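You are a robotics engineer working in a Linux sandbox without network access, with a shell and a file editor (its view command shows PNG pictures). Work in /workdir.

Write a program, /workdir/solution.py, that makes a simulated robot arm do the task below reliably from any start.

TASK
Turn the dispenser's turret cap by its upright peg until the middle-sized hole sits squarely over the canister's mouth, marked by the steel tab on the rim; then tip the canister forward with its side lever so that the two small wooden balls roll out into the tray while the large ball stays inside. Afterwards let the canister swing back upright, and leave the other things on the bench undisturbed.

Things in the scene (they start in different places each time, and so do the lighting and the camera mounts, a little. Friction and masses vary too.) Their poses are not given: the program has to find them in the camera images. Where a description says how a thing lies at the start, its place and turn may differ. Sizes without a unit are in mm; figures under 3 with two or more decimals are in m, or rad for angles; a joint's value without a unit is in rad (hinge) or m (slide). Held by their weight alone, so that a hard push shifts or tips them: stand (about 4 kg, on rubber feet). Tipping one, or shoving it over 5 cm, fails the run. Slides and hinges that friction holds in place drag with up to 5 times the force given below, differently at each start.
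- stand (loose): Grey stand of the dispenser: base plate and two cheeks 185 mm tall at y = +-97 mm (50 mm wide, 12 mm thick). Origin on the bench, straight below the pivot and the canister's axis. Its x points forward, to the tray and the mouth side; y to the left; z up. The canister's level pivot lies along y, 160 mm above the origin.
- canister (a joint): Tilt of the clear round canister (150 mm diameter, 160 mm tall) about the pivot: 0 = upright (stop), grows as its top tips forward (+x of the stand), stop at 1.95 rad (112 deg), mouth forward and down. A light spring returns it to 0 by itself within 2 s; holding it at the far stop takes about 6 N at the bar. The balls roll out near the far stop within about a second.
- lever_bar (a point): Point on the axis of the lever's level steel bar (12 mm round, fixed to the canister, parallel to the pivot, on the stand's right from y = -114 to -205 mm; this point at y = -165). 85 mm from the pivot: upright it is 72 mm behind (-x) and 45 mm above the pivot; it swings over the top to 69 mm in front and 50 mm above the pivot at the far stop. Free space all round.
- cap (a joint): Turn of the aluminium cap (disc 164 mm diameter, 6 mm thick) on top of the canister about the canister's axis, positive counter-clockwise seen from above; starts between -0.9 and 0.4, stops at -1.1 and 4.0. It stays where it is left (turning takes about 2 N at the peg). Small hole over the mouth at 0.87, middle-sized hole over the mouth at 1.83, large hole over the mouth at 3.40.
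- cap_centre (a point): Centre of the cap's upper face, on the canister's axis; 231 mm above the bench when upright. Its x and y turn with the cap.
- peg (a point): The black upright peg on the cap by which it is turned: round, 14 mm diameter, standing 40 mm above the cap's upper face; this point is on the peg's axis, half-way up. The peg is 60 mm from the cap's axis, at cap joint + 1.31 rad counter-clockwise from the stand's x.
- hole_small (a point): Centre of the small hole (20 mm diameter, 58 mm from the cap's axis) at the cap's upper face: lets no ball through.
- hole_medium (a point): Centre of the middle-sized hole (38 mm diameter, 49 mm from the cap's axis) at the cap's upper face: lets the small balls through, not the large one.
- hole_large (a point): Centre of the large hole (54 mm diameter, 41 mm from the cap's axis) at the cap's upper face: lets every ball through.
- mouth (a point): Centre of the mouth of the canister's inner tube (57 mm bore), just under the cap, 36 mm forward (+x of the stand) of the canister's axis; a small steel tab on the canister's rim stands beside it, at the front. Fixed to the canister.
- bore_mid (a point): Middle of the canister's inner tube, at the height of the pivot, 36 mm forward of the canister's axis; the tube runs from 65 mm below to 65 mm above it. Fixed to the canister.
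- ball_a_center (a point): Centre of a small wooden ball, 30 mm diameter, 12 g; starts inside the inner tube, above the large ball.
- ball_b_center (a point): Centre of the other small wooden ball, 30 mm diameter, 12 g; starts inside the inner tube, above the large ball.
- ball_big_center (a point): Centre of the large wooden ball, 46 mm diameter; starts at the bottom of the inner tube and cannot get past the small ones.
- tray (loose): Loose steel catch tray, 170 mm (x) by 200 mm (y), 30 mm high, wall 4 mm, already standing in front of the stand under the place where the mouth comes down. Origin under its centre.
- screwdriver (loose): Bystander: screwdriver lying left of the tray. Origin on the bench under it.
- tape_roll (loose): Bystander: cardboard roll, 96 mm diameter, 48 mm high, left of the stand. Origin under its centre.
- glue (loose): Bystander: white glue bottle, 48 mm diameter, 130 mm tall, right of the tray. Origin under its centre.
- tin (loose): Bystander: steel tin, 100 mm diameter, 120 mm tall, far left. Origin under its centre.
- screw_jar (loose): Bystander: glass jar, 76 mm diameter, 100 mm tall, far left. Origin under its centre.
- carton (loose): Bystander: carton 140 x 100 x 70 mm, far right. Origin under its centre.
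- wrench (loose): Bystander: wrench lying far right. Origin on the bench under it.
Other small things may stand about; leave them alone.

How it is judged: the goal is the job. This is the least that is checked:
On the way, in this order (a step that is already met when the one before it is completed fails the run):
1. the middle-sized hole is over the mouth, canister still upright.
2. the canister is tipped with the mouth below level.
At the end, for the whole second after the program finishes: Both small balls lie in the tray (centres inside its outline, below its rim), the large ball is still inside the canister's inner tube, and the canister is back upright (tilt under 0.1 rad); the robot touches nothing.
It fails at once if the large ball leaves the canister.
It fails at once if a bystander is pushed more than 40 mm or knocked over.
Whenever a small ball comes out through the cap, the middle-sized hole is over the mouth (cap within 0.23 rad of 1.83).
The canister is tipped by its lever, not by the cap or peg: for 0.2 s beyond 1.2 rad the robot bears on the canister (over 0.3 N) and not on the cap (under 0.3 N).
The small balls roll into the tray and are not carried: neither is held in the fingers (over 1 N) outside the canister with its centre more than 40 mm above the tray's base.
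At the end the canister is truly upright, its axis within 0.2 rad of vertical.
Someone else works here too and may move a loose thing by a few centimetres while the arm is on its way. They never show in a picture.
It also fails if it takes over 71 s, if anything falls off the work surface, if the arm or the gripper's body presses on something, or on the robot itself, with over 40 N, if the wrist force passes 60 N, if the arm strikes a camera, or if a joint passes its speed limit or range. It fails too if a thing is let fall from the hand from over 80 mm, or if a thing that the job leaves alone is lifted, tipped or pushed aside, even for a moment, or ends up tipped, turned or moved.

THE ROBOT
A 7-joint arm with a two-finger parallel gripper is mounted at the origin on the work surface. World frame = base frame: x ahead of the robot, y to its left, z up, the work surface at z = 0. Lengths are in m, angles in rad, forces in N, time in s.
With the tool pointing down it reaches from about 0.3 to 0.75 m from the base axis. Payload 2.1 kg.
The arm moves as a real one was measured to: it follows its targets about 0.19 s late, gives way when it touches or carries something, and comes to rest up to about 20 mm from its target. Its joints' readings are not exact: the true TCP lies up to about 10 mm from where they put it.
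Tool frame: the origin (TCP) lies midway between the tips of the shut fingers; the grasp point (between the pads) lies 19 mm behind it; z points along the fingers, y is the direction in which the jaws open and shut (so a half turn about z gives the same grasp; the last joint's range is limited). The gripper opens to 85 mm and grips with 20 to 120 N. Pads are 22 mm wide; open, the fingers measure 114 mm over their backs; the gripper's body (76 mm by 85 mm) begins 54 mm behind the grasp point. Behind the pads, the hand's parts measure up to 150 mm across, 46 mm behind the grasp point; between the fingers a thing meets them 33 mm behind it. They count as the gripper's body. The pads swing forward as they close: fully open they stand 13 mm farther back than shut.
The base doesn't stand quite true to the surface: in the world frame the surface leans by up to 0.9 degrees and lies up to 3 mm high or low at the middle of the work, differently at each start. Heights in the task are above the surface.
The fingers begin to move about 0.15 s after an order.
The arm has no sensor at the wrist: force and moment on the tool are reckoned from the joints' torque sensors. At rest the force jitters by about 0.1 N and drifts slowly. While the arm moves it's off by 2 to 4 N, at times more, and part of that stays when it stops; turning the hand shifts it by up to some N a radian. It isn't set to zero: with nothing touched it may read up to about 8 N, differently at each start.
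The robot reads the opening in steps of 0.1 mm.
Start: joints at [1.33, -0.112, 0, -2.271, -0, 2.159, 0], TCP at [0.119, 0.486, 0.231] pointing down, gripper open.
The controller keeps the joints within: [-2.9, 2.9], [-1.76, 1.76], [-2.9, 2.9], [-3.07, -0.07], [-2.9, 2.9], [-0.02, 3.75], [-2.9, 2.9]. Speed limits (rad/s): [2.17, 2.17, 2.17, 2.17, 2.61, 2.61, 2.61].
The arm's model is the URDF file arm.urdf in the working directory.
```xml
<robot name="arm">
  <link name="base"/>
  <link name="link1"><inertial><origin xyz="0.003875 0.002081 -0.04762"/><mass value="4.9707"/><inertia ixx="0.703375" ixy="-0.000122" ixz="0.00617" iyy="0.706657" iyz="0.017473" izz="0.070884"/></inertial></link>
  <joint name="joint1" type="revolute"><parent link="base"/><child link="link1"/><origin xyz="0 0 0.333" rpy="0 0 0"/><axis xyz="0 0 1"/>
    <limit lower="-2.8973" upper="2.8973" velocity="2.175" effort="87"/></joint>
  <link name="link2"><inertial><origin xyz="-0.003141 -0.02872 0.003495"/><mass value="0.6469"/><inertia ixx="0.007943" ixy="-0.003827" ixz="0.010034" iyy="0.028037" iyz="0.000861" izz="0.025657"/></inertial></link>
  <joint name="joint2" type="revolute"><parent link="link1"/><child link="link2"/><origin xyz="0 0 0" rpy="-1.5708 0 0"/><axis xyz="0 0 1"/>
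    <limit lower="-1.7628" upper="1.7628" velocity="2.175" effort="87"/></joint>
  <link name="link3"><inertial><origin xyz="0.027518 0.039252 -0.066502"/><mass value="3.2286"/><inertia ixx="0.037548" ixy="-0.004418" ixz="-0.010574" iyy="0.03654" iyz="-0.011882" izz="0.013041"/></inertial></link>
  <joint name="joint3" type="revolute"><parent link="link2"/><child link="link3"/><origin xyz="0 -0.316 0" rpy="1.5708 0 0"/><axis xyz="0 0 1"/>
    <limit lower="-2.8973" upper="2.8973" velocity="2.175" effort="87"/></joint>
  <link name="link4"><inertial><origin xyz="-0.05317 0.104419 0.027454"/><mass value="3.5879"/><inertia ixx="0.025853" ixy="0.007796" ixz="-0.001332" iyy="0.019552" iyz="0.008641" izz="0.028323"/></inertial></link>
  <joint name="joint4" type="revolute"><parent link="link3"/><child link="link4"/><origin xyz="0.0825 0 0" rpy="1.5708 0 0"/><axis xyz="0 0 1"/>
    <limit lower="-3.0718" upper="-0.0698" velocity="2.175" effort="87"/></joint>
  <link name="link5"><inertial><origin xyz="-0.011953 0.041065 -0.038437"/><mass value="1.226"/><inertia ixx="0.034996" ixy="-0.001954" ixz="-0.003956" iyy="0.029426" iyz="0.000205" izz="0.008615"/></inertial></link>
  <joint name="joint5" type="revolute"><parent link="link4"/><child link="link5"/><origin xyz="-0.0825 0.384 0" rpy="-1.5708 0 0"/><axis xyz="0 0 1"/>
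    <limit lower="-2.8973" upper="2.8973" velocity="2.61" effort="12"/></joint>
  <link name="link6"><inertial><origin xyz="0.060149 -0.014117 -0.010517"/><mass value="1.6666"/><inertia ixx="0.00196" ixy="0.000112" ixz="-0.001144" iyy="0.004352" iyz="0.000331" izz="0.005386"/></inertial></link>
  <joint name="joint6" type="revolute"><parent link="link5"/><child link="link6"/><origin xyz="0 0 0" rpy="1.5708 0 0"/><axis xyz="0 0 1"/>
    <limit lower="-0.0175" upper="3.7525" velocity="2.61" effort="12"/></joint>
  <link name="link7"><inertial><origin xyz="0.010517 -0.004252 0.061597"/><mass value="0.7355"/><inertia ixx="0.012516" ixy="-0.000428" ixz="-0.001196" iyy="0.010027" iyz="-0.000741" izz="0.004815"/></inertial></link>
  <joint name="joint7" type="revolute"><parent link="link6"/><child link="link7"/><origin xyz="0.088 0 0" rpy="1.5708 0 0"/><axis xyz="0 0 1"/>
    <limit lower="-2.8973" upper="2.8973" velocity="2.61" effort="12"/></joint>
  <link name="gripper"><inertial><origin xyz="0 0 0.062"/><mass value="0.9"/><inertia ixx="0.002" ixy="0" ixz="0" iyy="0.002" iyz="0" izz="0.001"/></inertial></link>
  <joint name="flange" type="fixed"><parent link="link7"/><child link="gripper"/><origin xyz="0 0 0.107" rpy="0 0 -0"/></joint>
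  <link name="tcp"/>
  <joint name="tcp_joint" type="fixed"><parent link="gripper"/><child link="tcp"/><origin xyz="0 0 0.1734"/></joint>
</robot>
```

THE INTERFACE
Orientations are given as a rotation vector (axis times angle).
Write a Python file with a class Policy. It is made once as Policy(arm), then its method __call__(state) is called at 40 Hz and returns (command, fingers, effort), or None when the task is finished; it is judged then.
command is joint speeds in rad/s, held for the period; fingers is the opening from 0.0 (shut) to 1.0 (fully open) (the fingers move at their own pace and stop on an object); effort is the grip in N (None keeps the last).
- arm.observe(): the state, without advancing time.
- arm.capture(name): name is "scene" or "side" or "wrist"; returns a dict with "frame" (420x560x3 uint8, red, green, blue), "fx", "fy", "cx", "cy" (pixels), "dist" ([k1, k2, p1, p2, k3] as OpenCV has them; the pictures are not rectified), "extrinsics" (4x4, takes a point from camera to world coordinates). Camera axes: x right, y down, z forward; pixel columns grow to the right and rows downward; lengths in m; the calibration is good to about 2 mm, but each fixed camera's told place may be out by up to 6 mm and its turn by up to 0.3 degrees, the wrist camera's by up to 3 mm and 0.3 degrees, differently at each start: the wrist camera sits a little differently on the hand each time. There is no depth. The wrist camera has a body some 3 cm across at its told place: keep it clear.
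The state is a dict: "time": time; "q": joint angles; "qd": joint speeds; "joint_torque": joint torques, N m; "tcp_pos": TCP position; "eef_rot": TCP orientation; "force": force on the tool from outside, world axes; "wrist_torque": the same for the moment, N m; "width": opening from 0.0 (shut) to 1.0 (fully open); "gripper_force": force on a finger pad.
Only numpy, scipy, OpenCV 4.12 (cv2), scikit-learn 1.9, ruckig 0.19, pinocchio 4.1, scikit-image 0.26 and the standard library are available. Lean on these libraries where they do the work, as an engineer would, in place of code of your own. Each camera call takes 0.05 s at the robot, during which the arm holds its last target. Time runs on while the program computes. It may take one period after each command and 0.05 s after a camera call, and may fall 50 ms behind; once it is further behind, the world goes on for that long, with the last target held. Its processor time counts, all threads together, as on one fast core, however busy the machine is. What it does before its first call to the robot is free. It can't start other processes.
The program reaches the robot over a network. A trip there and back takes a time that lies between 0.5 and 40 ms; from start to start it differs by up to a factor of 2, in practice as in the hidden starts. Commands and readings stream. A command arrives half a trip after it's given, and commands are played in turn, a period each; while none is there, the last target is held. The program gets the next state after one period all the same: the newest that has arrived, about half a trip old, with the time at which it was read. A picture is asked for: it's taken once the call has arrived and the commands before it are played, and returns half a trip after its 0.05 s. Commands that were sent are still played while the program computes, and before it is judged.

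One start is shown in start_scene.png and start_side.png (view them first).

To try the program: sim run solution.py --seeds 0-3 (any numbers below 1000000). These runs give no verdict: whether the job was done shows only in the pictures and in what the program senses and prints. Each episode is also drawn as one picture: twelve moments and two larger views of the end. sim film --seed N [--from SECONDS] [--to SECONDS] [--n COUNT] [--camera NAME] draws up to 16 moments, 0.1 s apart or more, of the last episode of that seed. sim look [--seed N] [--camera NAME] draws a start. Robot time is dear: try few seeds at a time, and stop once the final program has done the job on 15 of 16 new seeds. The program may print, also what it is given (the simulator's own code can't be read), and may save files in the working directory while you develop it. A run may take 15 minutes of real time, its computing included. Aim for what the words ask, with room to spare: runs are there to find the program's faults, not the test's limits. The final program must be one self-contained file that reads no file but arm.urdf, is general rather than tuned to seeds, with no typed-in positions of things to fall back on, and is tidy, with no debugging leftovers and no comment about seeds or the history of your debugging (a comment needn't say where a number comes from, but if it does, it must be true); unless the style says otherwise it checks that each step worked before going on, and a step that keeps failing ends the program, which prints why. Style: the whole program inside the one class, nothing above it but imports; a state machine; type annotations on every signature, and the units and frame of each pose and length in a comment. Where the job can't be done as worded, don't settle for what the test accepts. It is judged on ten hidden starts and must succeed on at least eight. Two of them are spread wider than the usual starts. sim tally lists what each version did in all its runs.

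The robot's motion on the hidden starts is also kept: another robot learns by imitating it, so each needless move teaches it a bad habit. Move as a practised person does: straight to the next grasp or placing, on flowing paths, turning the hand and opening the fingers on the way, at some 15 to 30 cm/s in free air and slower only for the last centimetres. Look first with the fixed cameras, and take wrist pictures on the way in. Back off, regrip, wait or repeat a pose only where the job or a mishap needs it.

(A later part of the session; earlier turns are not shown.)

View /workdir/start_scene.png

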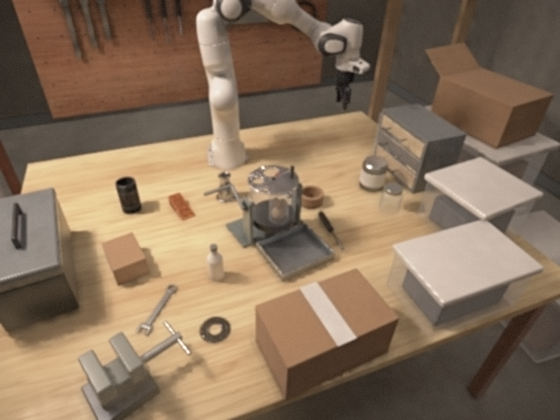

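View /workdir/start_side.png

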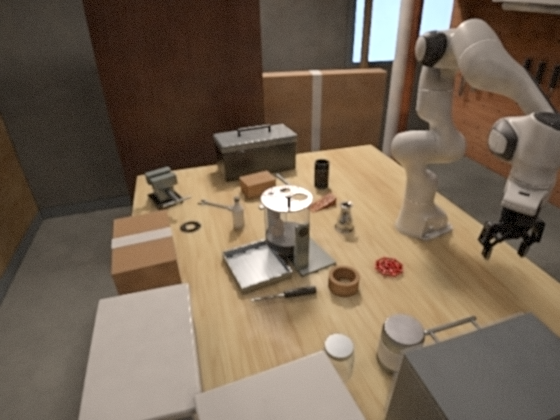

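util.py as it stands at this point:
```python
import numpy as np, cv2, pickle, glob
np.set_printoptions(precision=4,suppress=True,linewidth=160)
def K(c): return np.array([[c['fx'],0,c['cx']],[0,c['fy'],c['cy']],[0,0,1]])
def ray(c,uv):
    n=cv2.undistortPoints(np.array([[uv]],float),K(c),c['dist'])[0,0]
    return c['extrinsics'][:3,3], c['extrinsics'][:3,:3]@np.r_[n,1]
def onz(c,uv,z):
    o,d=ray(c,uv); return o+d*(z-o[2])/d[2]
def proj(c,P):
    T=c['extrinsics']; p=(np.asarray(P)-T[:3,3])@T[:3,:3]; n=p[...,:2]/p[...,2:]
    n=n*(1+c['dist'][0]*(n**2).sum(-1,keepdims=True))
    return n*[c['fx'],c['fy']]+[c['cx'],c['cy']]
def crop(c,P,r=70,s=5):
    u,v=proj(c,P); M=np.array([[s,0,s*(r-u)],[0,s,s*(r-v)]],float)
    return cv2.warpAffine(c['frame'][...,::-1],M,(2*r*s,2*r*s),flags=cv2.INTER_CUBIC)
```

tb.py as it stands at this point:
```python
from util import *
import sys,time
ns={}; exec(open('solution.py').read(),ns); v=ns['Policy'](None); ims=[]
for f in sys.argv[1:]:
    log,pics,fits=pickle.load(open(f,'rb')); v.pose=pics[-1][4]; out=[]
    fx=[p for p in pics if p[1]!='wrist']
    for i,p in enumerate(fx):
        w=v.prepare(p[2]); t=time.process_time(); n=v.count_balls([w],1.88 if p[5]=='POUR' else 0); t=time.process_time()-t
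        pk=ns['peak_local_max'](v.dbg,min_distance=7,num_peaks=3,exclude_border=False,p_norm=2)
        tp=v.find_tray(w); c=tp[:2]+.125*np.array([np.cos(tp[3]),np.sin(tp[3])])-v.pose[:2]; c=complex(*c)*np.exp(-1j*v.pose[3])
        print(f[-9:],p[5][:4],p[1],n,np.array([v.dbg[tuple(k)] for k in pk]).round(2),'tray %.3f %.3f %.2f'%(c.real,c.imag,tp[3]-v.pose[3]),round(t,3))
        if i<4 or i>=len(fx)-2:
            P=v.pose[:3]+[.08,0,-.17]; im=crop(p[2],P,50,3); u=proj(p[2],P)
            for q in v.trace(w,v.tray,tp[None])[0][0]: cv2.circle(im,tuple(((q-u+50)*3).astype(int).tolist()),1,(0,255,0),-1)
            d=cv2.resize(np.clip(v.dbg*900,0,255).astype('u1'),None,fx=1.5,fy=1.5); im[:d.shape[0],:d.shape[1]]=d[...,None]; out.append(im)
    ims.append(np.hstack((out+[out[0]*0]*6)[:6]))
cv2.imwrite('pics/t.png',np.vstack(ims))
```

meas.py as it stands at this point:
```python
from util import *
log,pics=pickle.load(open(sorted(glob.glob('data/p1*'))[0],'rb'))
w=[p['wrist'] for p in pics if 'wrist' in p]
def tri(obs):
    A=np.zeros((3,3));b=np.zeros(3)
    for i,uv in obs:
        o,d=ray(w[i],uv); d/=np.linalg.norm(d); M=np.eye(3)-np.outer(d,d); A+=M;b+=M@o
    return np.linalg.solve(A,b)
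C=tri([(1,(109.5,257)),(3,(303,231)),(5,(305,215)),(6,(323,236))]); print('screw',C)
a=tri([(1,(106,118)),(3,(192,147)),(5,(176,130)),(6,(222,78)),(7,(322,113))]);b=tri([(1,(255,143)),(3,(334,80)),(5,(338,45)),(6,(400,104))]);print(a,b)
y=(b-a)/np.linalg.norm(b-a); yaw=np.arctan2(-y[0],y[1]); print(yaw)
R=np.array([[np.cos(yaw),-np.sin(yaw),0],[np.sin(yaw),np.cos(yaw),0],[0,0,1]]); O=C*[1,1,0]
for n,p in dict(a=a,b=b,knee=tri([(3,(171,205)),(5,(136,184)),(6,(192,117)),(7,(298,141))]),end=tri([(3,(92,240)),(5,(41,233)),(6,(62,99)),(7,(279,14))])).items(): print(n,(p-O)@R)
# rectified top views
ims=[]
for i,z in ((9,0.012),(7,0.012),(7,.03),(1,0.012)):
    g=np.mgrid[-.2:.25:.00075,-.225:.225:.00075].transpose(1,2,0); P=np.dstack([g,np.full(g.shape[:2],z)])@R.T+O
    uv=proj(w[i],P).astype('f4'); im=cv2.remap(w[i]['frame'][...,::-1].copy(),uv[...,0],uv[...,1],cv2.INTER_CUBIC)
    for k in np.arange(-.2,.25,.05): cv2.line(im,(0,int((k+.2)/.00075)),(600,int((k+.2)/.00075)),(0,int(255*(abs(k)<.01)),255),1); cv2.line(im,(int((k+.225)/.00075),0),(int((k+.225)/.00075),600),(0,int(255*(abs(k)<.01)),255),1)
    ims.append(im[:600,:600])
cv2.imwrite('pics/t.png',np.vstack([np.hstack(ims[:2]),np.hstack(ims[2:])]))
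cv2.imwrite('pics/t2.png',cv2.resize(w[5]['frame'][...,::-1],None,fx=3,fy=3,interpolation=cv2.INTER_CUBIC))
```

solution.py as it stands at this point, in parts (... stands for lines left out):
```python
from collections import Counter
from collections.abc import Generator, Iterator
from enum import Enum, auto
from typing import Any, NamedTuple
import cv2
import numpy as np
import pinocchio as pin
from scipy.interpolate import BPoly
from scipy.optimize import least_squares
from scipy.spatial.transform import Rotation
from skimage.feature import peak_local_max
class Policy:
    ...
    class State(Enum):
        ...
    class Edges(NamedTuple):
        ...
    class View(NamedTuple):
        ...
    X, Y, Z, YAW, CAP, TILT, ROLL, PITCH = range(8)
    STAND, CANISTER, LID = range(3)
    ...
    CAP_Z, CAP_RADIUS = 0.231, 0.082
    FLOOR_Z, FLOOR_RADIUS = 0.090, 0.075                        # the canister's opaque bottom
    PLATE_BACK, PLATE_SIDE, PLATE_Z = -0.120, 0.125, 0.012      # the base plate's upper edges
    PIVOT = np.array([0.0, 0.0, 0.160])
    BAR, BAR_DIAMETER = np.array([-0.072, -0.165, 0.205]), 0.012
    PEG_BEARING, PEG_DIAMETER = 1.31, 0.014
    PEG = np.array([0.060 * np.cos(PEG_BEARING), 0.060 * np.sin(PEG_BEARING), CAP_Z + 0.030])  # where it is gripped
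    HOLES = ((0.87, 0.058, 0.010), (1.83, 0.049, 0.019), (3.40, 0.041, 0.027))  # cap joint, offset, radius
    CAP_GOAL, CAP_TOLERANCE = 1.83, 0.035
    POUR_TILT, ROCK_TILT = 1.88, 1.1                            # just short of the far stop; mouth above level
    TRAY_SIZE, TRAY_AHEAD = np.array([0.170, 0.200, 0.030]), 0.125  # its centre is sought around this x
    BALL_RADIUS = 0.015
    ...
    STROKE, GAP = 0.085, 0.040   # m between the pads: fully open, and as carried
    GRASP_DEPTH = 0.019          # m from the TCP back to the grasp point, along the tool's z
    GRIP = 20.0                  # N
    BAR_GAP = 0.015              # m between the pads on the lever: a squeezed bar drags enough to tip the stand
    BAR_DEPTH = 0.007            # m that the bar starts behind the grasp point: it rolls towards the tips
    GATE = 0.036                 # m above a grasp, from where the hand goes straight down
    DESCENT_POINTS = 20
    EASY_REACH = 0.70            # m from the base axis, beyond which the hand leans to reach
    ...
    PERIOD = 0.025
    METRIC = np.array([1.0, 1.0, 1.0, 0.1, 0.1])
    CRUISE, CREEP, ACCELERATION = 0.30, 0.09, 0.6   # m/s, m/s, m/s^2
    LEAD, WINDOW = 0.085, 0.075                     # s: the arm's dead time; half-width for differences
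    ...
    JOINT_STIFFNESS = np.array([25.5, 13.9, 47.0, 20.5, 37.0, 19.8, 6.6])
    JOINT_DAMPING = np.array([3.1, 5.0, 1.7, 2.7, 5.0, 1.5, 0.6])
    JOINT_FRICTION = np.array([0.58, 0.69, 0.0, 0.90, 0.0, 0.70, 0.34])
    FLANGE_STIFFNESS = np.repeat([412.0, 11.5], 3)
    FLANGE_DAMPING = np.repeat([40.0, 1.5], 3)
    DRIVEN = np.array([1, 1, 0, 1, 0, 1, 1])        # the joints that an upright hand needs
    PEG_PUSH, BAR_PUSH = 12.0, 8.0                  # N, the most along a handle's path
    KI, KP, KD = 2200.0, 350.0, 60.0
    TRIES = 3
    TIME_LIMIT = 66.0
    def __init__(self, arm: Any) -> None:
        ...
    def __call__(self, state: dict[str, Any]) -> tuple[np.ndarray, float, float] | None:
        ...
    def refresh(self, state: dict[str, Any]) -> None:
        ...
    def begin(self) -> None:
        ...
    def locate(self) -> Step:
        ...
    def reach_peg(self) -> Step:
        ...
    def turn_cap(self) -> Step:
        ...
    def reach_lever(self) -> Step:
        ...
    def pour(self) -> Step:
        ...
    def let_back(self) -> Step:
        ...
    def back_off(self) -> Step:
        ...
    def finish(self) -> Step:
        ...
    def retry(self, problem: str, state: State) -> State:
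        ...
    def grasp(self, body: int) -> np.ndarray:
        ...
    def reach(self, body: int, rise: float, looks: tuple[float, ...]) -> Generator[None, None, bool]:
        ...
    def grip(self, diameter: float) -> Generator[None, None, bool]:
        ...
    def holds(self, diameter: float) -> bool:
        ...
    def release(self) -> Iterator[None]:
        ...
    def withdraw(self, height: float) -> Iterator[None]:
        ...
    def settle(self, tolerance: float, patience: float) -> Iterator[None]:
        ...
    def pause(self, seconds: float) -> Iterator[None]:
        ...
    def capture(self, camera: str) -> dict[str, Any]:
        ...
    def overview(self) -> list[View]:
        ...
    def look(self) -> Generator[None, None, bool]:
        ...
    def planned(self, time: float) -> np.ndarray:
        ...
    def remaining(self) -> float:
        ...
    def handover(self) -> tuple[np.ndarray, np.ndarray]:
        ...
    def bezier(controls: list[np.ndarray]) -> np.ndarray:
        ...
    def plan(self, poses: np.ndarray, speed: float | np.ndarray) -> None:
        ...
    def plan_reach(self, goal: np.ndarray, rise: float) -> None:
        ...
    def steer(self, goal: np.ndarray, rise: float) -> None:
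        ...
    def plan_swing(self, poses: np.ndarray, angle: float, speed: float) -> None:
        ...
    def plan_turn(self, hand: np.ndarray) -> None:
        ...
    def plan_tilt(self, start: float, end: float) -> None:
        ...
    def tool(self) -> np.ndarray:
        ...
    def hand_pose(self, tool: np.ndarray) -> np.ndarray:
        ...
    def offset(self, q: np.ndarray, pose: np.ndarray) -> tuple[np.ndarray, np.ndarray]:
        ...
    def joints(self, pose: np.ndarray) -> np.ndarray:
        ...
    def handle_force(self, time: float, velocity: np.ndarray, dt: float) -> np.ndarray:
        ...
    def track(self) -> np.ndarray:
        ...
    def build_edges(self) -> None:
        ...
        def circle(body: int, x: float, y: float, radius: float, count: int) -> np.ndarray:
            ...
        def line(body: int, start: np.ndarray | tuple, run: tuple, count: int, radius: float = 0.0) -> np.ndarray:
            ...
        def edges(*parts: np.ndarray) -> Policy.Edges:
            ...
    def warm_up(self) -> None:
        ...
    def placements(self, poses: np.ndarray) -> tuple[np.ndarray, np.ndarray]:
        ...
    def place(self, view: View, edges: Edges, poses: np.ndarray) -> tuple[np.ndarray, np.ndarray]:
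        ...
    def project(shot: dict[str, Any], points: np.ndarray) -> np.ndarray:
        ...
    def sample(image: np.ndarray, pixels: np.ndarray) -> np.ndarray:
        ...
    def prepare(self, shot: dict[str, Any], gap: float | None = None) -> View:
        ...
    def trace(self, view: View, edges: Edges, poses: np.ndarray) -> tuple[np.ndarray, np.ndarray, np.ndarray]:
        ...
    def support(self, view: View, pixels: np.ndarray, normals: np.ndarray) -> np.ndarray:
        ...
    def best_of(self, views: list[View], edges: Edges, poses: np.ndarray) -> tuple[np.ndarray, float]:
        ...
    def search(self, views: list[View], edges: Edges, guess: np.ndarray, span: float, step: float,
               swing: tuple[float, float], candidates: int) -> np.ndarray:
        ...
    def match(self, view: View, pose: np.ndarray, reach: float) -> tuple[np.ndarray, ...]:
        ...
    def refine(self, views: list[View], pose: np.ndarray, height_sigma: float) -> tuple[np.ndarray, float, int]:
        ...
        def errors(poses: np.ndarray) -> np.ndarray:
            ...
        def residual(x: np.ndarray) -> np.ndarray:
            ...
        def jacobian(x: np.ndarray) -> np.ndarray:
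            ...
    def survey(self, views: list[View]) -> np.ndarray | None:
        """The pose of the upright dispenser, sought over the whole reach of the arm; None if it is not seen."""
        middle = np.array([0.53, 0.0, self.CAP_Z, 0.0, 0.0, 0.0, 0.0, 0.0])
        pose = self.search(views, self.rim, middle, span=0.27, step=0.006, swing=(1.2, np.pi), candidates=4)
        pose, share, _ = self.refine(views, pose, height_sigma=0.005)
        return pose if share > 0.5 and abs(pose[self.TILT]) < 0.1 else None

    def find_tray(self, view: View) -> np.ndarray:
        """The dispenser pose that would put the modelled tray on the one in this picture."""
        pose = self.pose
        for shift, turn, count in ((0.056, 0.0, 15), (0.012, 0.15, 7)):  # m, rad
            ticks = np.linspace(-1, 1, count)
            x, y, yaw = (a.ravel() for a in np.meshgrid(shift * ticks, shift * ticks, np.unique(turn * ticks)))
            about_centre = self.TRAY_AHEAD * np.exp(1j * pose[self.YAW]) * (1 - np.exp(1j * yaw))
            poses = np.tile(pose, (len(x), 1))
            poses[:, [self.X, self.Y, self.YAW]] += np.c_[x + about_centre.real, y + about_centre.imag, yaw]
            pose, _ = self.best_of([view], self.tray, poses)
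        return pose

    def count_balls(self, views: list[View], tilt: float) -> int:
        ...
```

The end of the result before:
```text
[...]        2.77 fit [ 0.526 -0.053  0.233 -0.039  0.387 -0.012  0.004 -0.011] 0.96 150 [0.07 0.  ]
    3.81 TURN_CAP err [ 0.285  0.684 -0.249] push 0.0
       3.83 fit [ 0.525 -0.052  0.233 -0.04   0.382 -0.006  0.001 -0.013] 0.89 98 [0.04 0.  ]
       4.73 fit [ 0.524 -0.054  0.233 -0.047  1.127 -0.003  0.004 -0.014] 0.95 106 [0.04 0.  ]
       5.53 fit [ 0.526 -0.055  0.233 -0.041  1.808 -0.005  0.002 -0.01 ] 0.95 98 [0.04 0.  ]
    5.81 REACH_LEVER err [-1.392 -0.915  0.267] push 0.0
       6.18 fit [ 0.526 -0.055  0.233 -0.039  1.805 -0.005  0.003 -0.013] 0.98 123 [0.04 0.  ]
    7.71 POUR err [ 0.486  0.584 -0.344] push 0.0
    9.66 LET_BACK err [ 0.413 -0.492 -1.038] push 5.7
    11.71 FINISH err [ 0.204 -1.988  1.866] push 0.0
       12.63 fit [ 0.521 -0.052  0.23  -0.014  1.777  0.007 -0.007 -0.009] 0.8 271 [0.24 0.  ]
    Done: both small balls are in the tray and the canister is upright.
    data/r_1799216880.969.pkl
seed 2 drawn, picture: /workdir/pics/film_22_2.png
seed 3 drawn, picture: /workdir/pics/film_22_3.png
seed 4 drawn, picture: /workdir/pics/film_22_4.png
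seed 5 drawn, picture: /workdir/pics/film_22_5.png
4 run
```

```bash
cd /workdir; python tb.py $(ls data/r_* | tail -5) | tail -24
```

View /workdir/pics/t.png

```text
0.969.pkl loca scene 0 [0.04 0.03 0.02] tray 0.129 -0.004 0.05 0.014
0.969.pkl loca side 1 [0.08 0.08 0.05] tray 0.128 0.028 0.00 0.014
0.969.pkl POUR scene 2 [0.15 0.13 0.04] tray 0.129 0.000 0.00 0.015
0.969.pkl POUR side 1 [0.16 0.05 0.05] tray 0.128 0.024 0.00 0.012
0.969.pkl FINI scene 2 [0.13 0.13 0.03] tray 0.133 -0.004 0.00 0.012
0.969.pkl FINI side 2 [0.15 0.15 0.01] tray 0.128 0.020 0.00 0.011
2.673.pkl loca scene 0 [0.04 0.04 0.04] tray 0.111 -0.005 -0.05 0.012
2.673.pkl loca side 0 [0.08 0.06 0.06] tray 0.123 0.021 -0.05 0.013
2.673.pkl POUR scene 2 [0.13 0.13 0.02] tray 0.112 -0.001 -0.10 0.011
2.673.pkl POUR side 1 [0.18 0.07 0.07] tray 0.123 0.021 -0.05 0.011
2.673.pkl FINI scene 2 [0.13 0.13 0.04] tray 0.111 -0.005 -0.05 0.011
2.673.pkl FINI side 2 [0.17 0.16 0.08] tray 0.123 0.021 -0.05 0.011
3.604.pkl loca scene 2 [0.12 0.12 0.01] tray 0.138 -0.006 -0.05 0.012
3.604.pkl loca side 0 [0.05 0.04 0.04] tray 0.106 0.017 -0.05 0.011
3.604.pkl POUR scene 2 [0.13 0.13 0.07] tray 0.130 -0.003 -0.05 0.012
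3.604.pkl POUR side 1 [0.16 0.04 0.04] tray 0.110 0.018 -0.05 0.012
3.604.pkl FINI scene 2 [0.14 0.13 0.13] tray 0.143 -0.009 0.00 0.012
3.604.pkl FINI side 2 [0.15 0.13 0.05] tray 0.109 0.022 -0.05 0.012
5.681.pkl loca scene 0 [0.05 0.03 0.02] tray 0.116 0.011 -0.10 0.011
5.681.pkl loca side 2 [0.09 0.09 0.01] tray 0.120 0.044 -0.10 0.012
5.681.pkl POUR scene 2 [0.15 0.15 0.03] tray 0.112 0.010 -0.10 0.012
5.681.pkl POUR side 1 [0.18 0.08 0.04] tray 0.118 0.023 -0.05 0.012
5.681.pkl FINI scene 2 [0.16 0.15 0.02] tray 0.116 0.011 -0.10 0.012
5.681.pkl FINI side 2 [0.14 0.14 0.07] tray 0.120 0.044 -0.10 0.012
```

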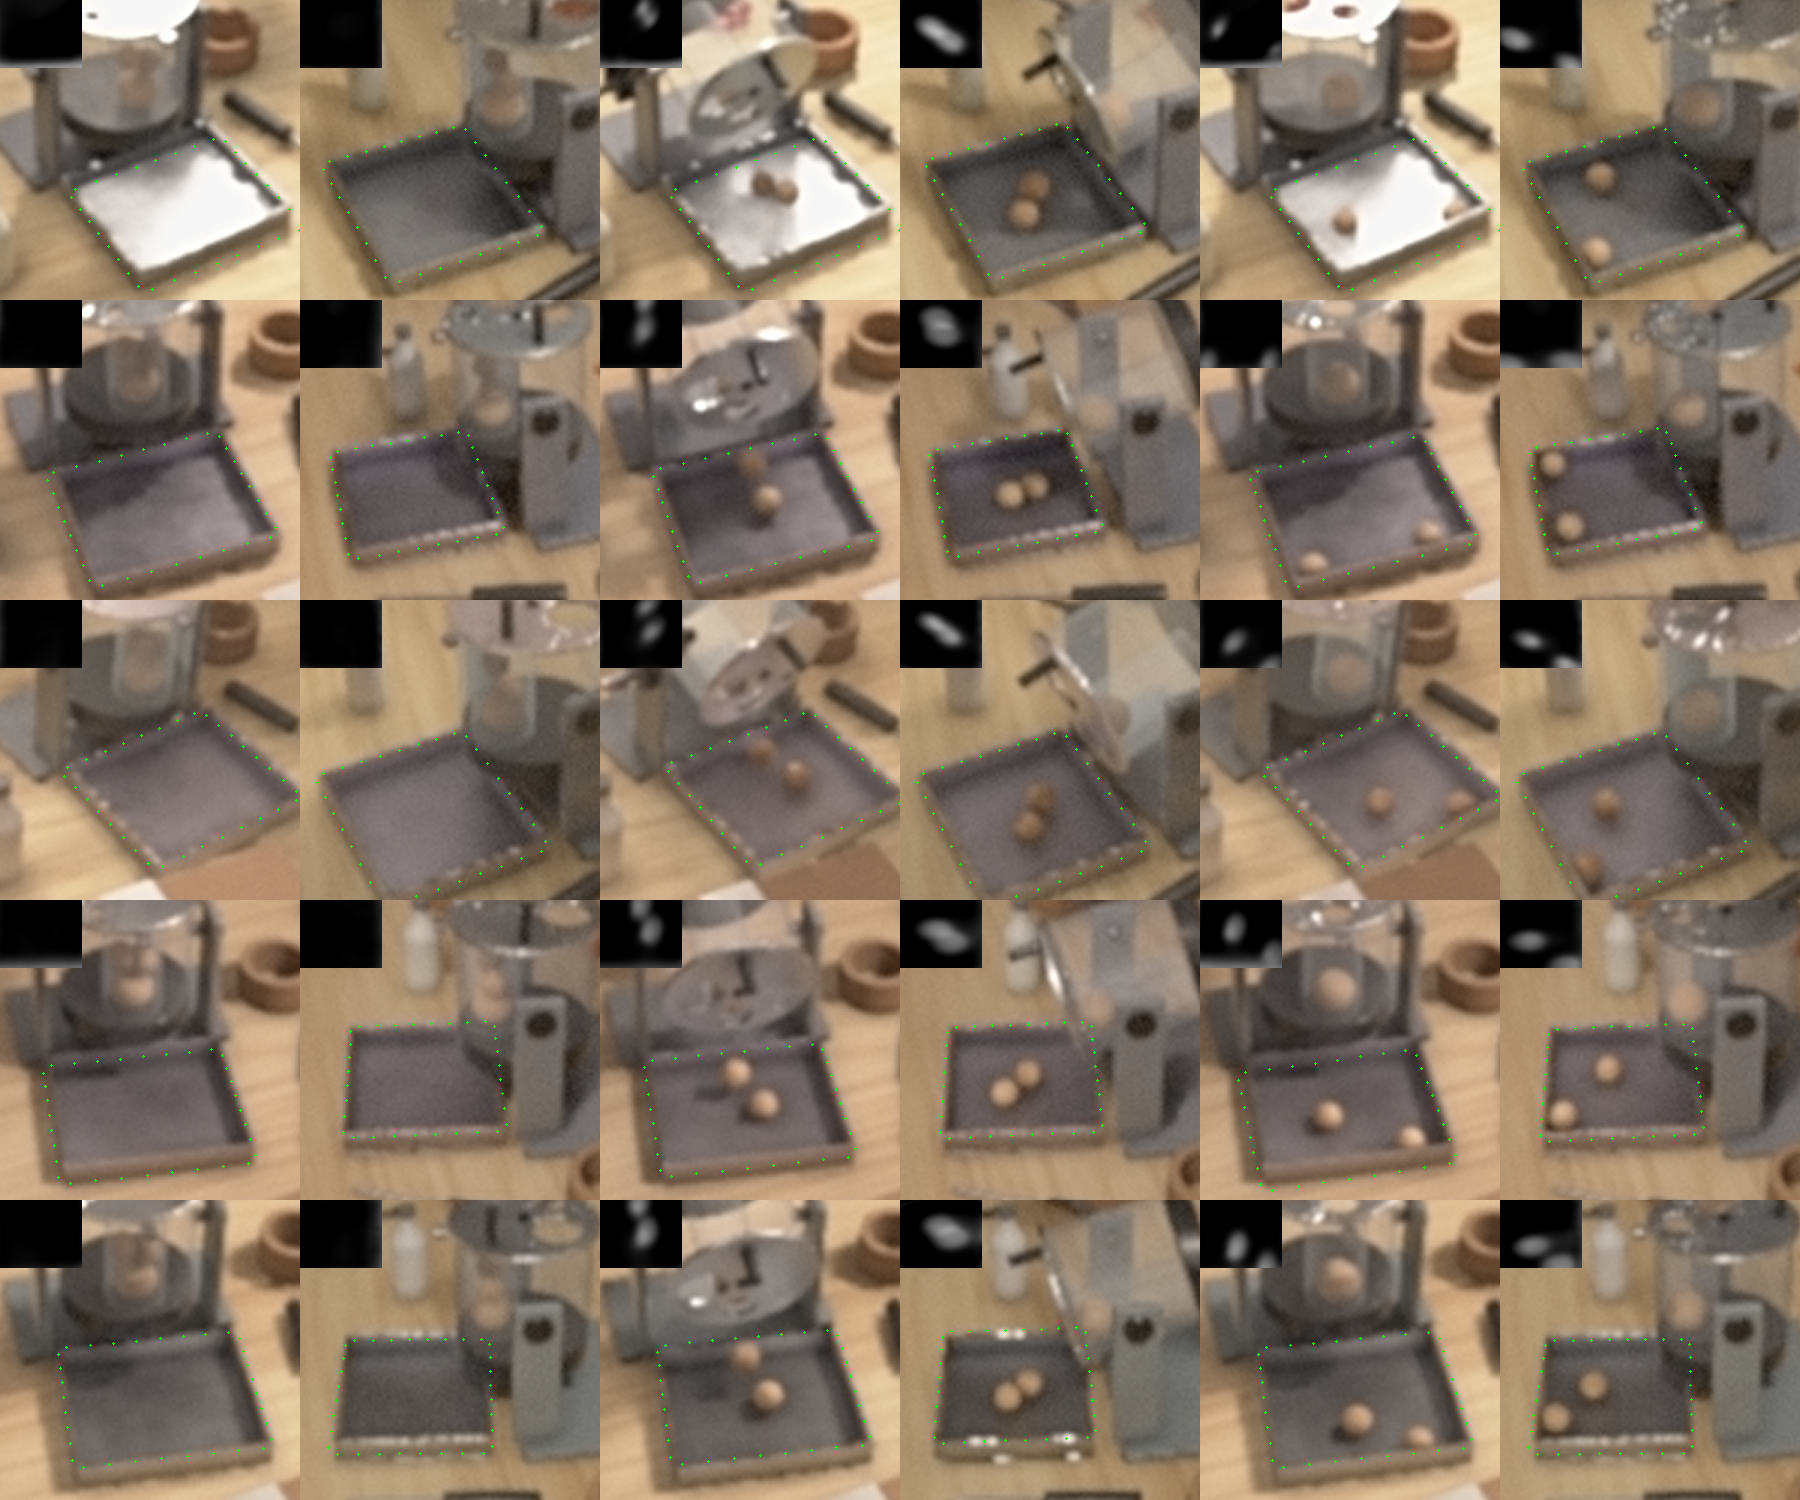

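```bash
cd /workdir; python - <<'E'
s=open('solution.py').read()
a=s.index("    def find_tray(")
s=s[:a]+'''    def find_tray(self, views: list[View]) -> np.ndarray:
        """The dispenser pose that would put the modelled tray on the one in the pictures."""
        pose = self.pose
        for shift, turn, count in ((0.056, 0.0, 15), (0.012, 0.15, 7)):  # m, rad, steps
            ticks = np.linspace(-1, 1, count)
            x, y, yaw = (a.ravel() for a in np.meshgrid(shift * ticks, shift * ticks, np.unique(turn * ticks)))
            about_centre = self.TRAY_AHEAD * np.exp(1j * pose[self.YAW]) * (1 - np.exp(1j * yaw))
            poses = np.tile(pose, (len(x), 1))
            poses[:, [self.X, self.Y, self.YAW]] += np.c_[x + about_centre.real, y + about_centre.imag, yaw]
            pose, _ = self.best_of(views, self.tray, poses)
        return pose

    def count_balls(self, views: list[View], tilt: float) -> int:
        """How many small wood-coloured blobs (up to two) the better picture shows in the grey tray."""
        def outline(view: Policy.View, points: np.ndarray) -> np.ndarray:
            return cv2.convexHull(self.project(view.shot, points).round().astype(np.int32))

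        tray = self.find_tray(views)[None]
        tipped = (self.pose + tilt * np.eye(8)[self.TILT])[None]
        axis = self.placements(tipped)[0][0, self.CANISTER, :, 2]
        counts, self.dbg = [], []
        for view in views:
            rim, cap = self.place(view, self.tray, tray)[0][0], self.place(view, self.rim, tipped)[0][0]
            inside = cv2.fillConvexPoly(np.zeros_like(view.free), outline(view, rim), 1)
            cv2.fillConvexPoly(inside, outline(view, np.vstack([cap, cap - (self.CAP_Z - self.FLOOR_Z) * axis])), 0)
            distance = np.linalg.norm(rim.mean(0) - view.shot["extrinsics"][:3, 3])
            radius = self.BALL_RADIUS * view.shot["fx"] / distance  # pixels
            colour = cv2.GaussianBlur(view.shot["frame"].astype(np.float32), (0, 0), 1.0)
            warmth = (colour[..., 0] - colour[..., 2]) / (colour[..., 0] + colour[..., 2] + 20.0)
            blobs = cv2.morphologyEx(warmth, cv2.MORPH_TOPHAT, np.ones((round(4 * radius),) * 2))  # drops the bench
            blobs = cv2.erode(blobs * inside, np.ones((3, 3)))                                     # drops thin glints
            peaks = []; self.dbg.append([blobs.copy()])
            for _ in range(2):
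                _, peak, _, where = cv2.minMaxLoc(blobs)
                cv2.circle(blobs, where, round(1.6 * radius), 0.0, -1)
                peaks.append(peak)
            self.dbg[-1].append(peaks+[blobs.max()])
            counts.append(sum(peak > max(0.06, 0.5 * peaks[0]) for peak in peaks))
        return max(counts)
'''
open('solution.py','w').write(s)
E
cat > tb.py <<'E'
from util import *
import sys,time
ns={}; exec(open('solution.py').read(),ns); v=ns['Policy'](None); ims=[]
for f in sys.argv[1:]:
    log,pics,fits=pickle.load(open(f,'rb')); v.pose=pics[-1][4]; out=[]
    fx=[p for p in pics if p[1]!='wrist']
    for i in range(0,len(fx),2):
        p=fx[i]; ws=[v.prepare(q[2]) for q in fx[i:i+2]]; t=time.process_time(); n=v.count_balls(ws,1.88 if p[5]=='POUR' else 0); t=time.process_time()-t
        tp=v.find_tray(ws); c=tp[:2]+.125*np.array([np.cos(tp[3]),np.sin(tp[3])])-v.pose[:2]; c=complex(*c)*np.exp(-1j*v.pose[3])
        print(f[-9:],p[5][:4],n,[np.round(d[1],2) for d in getattr(v,'dbg',[])],'tray %.3f %.3f %.2f'%(c.real,c.imag,tp[3]-v.pose[3]),round(t,3))
        if i<4 or i>=len(fx)-2:
          for w in ws:
            P=v.pose[:3]+[.08,0,-.17]; im=crop(w.shot,P,50,3); u=proj(w.shot,P)
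            for q in v.trace(w,v.tray,tp[None])[0][0]: cv2.circle(im,tuple(((q-u+50)*3).astype(int).tolist()),1,(0,255,0),-1)
            out.append(im)
    ims.append(np.hstack((out+[out[0]*0]*6)[:6]))
cv2.imwrite('pics/t.png',np.vstack(ims))
E
python tb.py $(ls data/r_* | tail -5)
cat > df.py <<'E'
from util import *
import sys
ims=[]
for f in sys.argv[1:]:
    log,pics,fits=pickle.load(open(f,'rb')); fx=[p[2]['frame'][...,::-1].astype('f4') for p in pics if p[1]=='scene']
    a,b=fx[0],fx[-1]; b=b*np.median(a/(b+1)); d=cv2.GaussianBlur(np.abs(a-b).max(2),(0,0),1); im=b*.7; im[...,2]+=np.clip(d*4-40,0,255); ims.append(np.clip(im,0,255).astype('u1')[100:380,60:480])
ims+=[ims[0]*0]*3
cv2.imwrite('pics/t2.png',np.vstack([np.hstack(ims[i:i+4]) for i in range(0,len(ims)-3,4)]))
E
python df.py $(ls data/r_* | tail -5)
```

View /workdir/pics/t2.png

```text
1.167.pkl loca 0 [array([0.01, 0.01, 0.01]), array([0.04, 0.04, 0.03])] tray 0.125 -0.000 0.00 0.036
1.167.pkl POUR 2 [array([0.15, 0.13, 0.01]), array([0.2 , 0.17, 0.09])] tray 0.124 -0.004 0.00 0.033
1.167.pkl POUR 2 [array([0.12, 0.11, 0.03]), array([0.16, 0.14, 0.09])] tray 0.128 -0.005 0.00 0.031
1.167.pkl POUR 2 [array([0.11, 0.07, 0.03]), array([0.09, 0.08, 0.06])] tray 0.128 -0.005 0.00 0.033
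1.167.pkl POUR 2 [array([0.15, 0.06, 0.03]), array([0.15, 0.08, 0.06])] tray 0.128 -0.005 0.00 0.035
1.167.pkl POUR 1 [array([0.15, 0.05, 0.03]), array([0.17, 0.07, 0.06])] tray 0.128 -0.005 0.00 0.032
1.167.pkl POUR 1 [array([0.13, 0.05, 0.01]), array([0.16, 0.06, 0.05])] tray 0.124 -0.004 0.00 0.032
1.167.pkl POUR 1 [array([0.12, 0.06, 0.01]), array([0.16, 0.06, 0.05])] tray 0.124 -0.004 0.00 0.035
1.167.pkl POUR 1 [array([0.14, 0.06, 0.03]), array([0.18, 0.06, 0.06])] tray 0.128 -0.005 0.00 0.034
1.167.pkl FINI 1 [array([0.14, 0.05, 0.01]), array([0.16, 0.06, 0.06])] tray 0.124 -0.004 0.00 0.036
0.969.pkl loca 0 [array([0.03, 0.02, 0.01]), array([0.04, 0.02, 0.01])] tray 0.129 0.004 0.00 0.037
0.969.pkl POUR 2 [array([0.15, 0.13, 0.02]), array([0.16, 0.12, 0.09])] tray 0.129 0.000 0.00 0.035
0.969.pkl FINI 1 [array([0.08, 0.06, 0.01]), array([0.05, 0.05, 0.03])] tray 0.129 0.000 0.00 0.032
2.673.pkl loca 0 [array([0.03, 0.03, 0.03]), array([0.02, 0.02, 0.02])] tray 0.123 0.009 -0.05 0.033
2.673.pkl POUR 2 [array([0.13, 0.13, 0.03]), array([0.19, 0.17, 0.05])] tray 0.118 0.006 -0.05 0.035
2.673.pkl FINI 2 [array([0.12, 0.08, 0.03]), array([0.17, 0.08, 0.03])] tray 0.119 0.010 -0.05 0.032
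3.604.pkl loca 0 [array([0.04, 0.01, 0.01]), array([0.03, 0.02, 0.01])] tray 0.113 0.002 -0.05 0.031
3.604.pkl POUR 2 [array([0.14, 0.13, 0.06]), array([0.15, 0.11, 0.11])] tray 0.113 0.002 -0.05 0.031
3.604.pkl FINI 1 [array([0.15, 0.07, 0.05]), array([0.14, 0.06, 0.06])] tray 0.113 -0.002 -0.05 0.032
5.681.pkl loca 1 [array([0.04, 0.02, 0.01]), array([0.06, 0.05, 0.03])] tray 0.116 0.011 -0.10 0.03
5.681.pkl POUR 2 [array([0.15, 0.15, 0.05]), array([0.15, 0.11, 0.1 ])] tray 0.116 0.011 -0.10 0.03
5.681.pkl FINI 2 [array([0.16, 0.1 , 0.04]), array([0.14, 0.09, 0.08])] tray 0.120 0.011 -0.10 0.034
```

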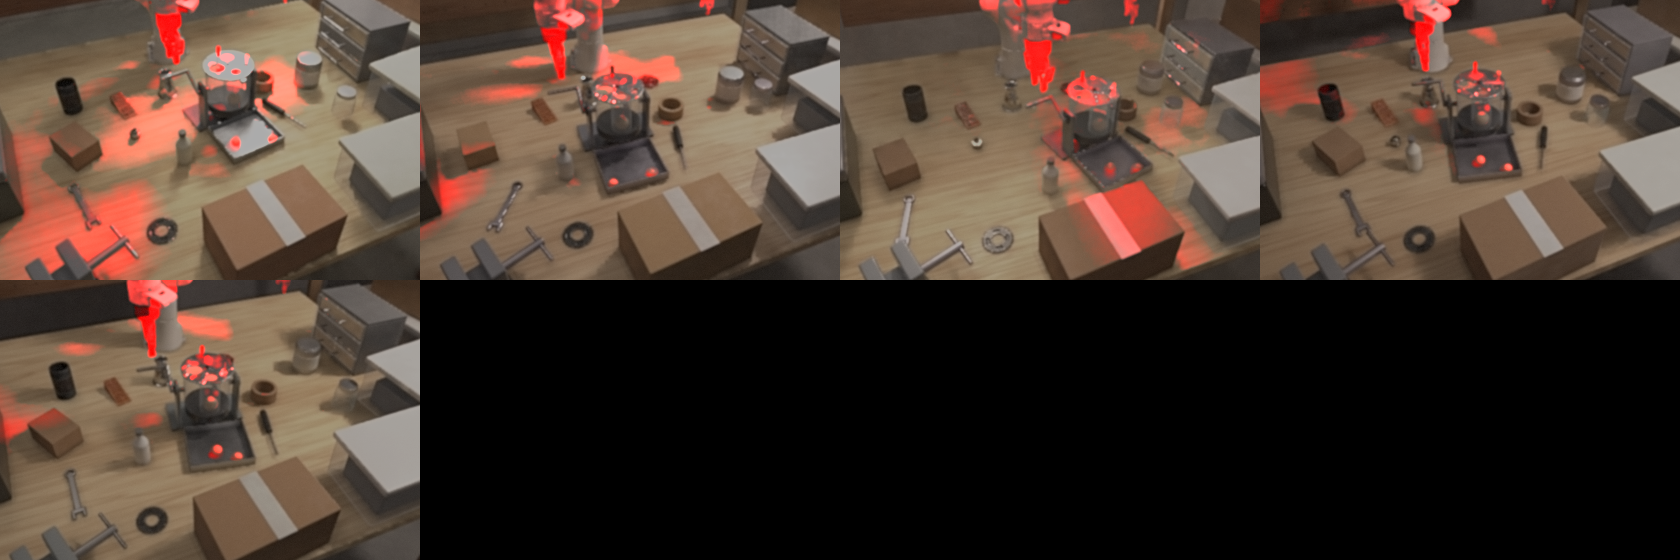

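```bash
cd /workdir; python - <<'E'
s=open('solution.py').read()
a=s.index("    def count_balls(")
s=s[:a]+'''    def count_balls(self, views: list[View], tilt: float) -> int:
        """How many wood-coloured balls (up to two) the better picture shows in the grey tray."""
        step = 0.003  # m
        xs, ys = (np.arange(-half, half, step) for half in self.TRAY_SIZE[:2] / 2 - self.BALL_RADIUS - 0.004)
        centres = np.stack(np.meshgrid(self.TRAY_AHEAD + xs, ys, [0.024]), -1)[:, :, 0]  # m, stand frame
        turn, origin = (a[0, self.STAND] for a in self.placements(self.find_tray(views)[None]))
        tipped = (self.pose + tilt * np.eye(8)[self.TILT])[None]
        depth = (self.CAP_Z - self.FLOOR_Z) * self.placements(tipped)[0][0, self.CANISTER, :, 2]  # m, world
        counts = []; self.dbg = []
        for view in views:
            colour = cv2.GaussianBlur(view.shot["frame"].astype(np.float32), (0, 0), 1.2)
            warmth = (colour[..., 0] - colour[..., 2]) / (colour[..., 0] + colour[..., 2] + 20.0)
            rim = self.place(view, self.rim, tipped)[0][0]
            canister = cv2.convexHull(self.project(view.shot, np.vstack([rim, rim - depth])).astype(np.int32))
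            cv2.fillConvexPoly(warmth, canister, 0.0)
            floor = self.sample(warmth, self.project(view.shot, centres @ turn.T + origin))
            peaks = peak_local_max(floor - np.median(floor), min_distance=round(1.7 * self.BALL_RADIUS / step),
                                   threshold_abs=0.09, threshold_rel=0.55, num_peaks=2, exclude_border=False,
                                   footprint=np.ones((5, 5)), p_norm=2)
            counts.append(len(peaks))
            f=floor - np.median(floor); self.dbg.append([0,[f[tuple(k)] for k in peak_local_max(f,min_distance=8,footprint=np.ones((5,5)),p_norm=2,num_peaks=3,exclude_border=False)]])
        return max(counts)
'''
open('solution.py','w').write(s)
E
python tb.py $(ls data/r_* | tail -5)
python - <<'E'
from util import *
ns={}; exec(open('solution.py').read(),ns); v=ns['Policy'](None)
for f in sorted(glob.glob('data/p0*')):
    d=pickle.load(open(f,'rb')); ws=[v.prepare(d[c]) for c in ('scene','side')]; v.pose=v.survey(ws); print(v.pose[:6],v.count_balls(ws,0),[np.round(d[1],2) for d in v.dbg])
E
```

```text
1.167.pkl loca 1 [array([0.03, 0.02, 0.02], dtype=float32), array([0.11, 0.05, 0.05], dtype=float32)] tray 0.125 -0.000 0.00 0.032
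1.167.pkl POUR 2 [array([0.16, 0.14, 0.01], dtype=float32), array([0.21, 0.17, 0.14], dtype=float32)] tray 0.124 -0.004 0.00 0.03
1.167.pkl POUR 2 [array([0.14, 0.13, 0.02], dtype=float32), array([0.21, 0.17, 0.15], dtype=float32)] tray 0.128 -0.005 0.00 0.035
1.167.pkl POUR 2 [array([0.13, 0.08, 0.01], dtype=float32), array([0.18, 0.18, 0.15], dtype=float32)] tray 0.128 -0.005 0.00 0.057
1.167.pkl POUR 2 [array([0.16, 0.09, 0.01], dtype=float32), array([0.18, 0.17, 0.15], dtype=float32)] tray 0.128 -0.005 0.00 0.039
1.167.pkl POUR 2 [array([0.16, 0.1 , 0.02], dtype=float32), array([0.18, 0.17, 0.15], dtype=float32)] tray 0.128 -0.005 0.00 0.032
1.167.pkl POUR 2 [array([0.15, 0.1 , 0.02], dtype=float32), array([0.17, 0.16, 0.14], dtype=float32)] tray 0.124 -0.004 0.00 0.036
1.167.pkl POUR 2 [array([0.15, 0.1 , 0.02], dtype=float32), array([0.17, 0.17, 0.14], dtype=float32)] tray 0.124 -0.004 0.00 0.037
1.167.pkl POUR 2 [array([0.16, 0.1 , 0.02], dtype=float32), array([0.18, 0.17, 0.15], dtype=float32)] tray 0.128 -0.005 0.00 0.035
1.167.pkl FINI 2 [array([0.16, 0.1 , 0.01], dtype=float32), array([0.18, 0.16, 0.12], dtype=float32)] tray 0.124 -0.004 0.00 0.036
0.969.pkl loca 0 [array([0.02, 0.01, 0.01], dtype=float32), array([0.05, 0.03, 0.02], dtype=float32)] tray 0.129 0.004 0.00 0.036
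0.969.pkl POUR 2 [array([0.16, 0.14, 0.02], dtype=float32), array([0.18, 0.06, 0.05], dtype=float32)] tray 0.129 0.000 0.00 0.036
0.969.pkl FINI 2 [array([0.13, 0.13, 0.02], dtype=float32), array([0.16, 0.15, 0.14], dtype=float32)] tray 0.129 0.000 0.00 0.036
2.673.pkl loca 0 [array([0.05, 0.04, 0.04], dtype=float32), array([0.04, 0.02, 0.02], dtype=float32)] tray 0.123 0.009 -0.05 0.028
2.673.pkl POUR 2 [array([0.14, 0.14, 0.02], dtype=float32), array([0.19, 0.18, 0.04], dtype=float32)] tray 0.118 0.006 -0.05 0.028
2.673.pkl FINI 2 [array([0.14, 0.13, 0.03], dtype=float32), array([0.18, 0.17, 0.03], dtype=float32)] tray 0.119 0.010 -0.05 0.027
3.604.pkl loca 0 [array([0.02, 0.01, 0.01], dtype=float32), array([0.04, 0.03, 0.03], dtype=float32)] tray 0.113 0.002 -0.05 0.029
3.604.pkl POUR 2 [array([0.14, 0.14, 0.02], dtype=float32), array([0.17, 0.03, 0.03], dtype=float32)] tray 0.113 0.002 -0.05 0.027
3.604.pkl FINI 2 [array([0.15, 0.12, 0.01], dtype=float32), array([0.14, 0.14, 0.05], dtype=float32)] tray 0.113 -0.002 -0.05 0.027
5.681.pkl loca 0 [array([0.03, 0.02, 0.02], dtype=float32), array([0.05, 0.03, 0.01], dtype=float32)] tray 0.116 0.011 -0.10 0.026
5.681.pkl POUR 2 [array([0.16, 0.16, 0.03], dtype=float32), array([0.18, 0.06, 0.04], dtype=float32)] tray 0.116 0.011 -0.10 0.032
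5.681.pkl FINI 2 [array([0.16, 0.15, 0.02], dtype=float32), array([0.16, 0.16, 0.05], dtype=float32)] tray 0.120 0.011 -0.10 0.036
[ 0.5662  0.0477  0.2326  0.3582  0.2797 -0.0025] 0 [array([0.05, 0.04, 0.03], dtype=float32), array([0.02, 0.02, 0.01], dtype=float32)]
[ 0.5205 -0.0512  0.2285 -0.0153  0.3631  0.0056] 0 [array([0.03, 0.02, 0.02], dtype=float32), array([0.03, 0.03, 0.02], dtype=float32)]
[ 0.5097  0.0217  0.2268 -0.1611  0.1279 -0.002 ] 0 [array([0.02, 0.02, 0.02], dtype=float32), array([0.02, 0.02, 0.02], dtype=float32)]
[ 0.5017  0.0049  0.2316 -0.1518  0.2223  0.0147] 0 [array([0.03, 0.02, 0.02], dtype=float32), array([0.02, 0.02, 0.02], dtype=float32)]
[ 0.5565  0.1201  0.2327  0.2816 -0.7939 -0.0021] 0 [array([0.04, 0.04, 0.04], dtype=float32), array([0.03, 0.03, 0.01], dtype=float32)]
[ 0.5014  0.06    0.2217  0.3112  0.1295 -0.001 ] 0 [array([0.04, 0.02, 0.02], dtype=float32), array([0.05, 0.03, 0.01], dtype=float32)]
[ 0.5843  0.0442  0.2338 -0.4089  0.0209 -0.0012] 0 [array([0.02, 0.01, 0.01], dtype=float32), array([0.03, 0.02, 0.02], dtype=float32)]
[ 0.5744  0.0511  0.2309  0.1052 -0.3127 -0.0005] 0 [array([0.02, 0.01, 0.01], dtype=float32), array([0.08, 0.03, 0.03], dtype=float32)]
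[ 0.604  -0.01    0.2304 -0.3687 -0.3989  0.0051] 0 [array([0.02, 0.02, 0.01], dtype=float32), array([0.04, 0.03, 0.03], dtype=float32)]
[ 0.5907  0.0273  0.2288  0.0174 -0.028   0.0041] 0 [array([0.04, 0.03, 0.01], dtype=float32), array([0.04, 0.03, 0.02], dtype=float32)]
[0.5427 0.1826 0.228  0.0353 0.0488 0.0007] 0 [array([0.02, 0.01, 0.01], dtype=float32), array([0.02, 0.02, 0.02], dtype=float32)]
[ 0.543   0.0711  0.2296 -0.1781 -0.1084  0.0085] 0 [array([0.02, 0.02, 0.01], dtype=float32), array([0.03, 0.02, 0.02], dtype=float32)]
```

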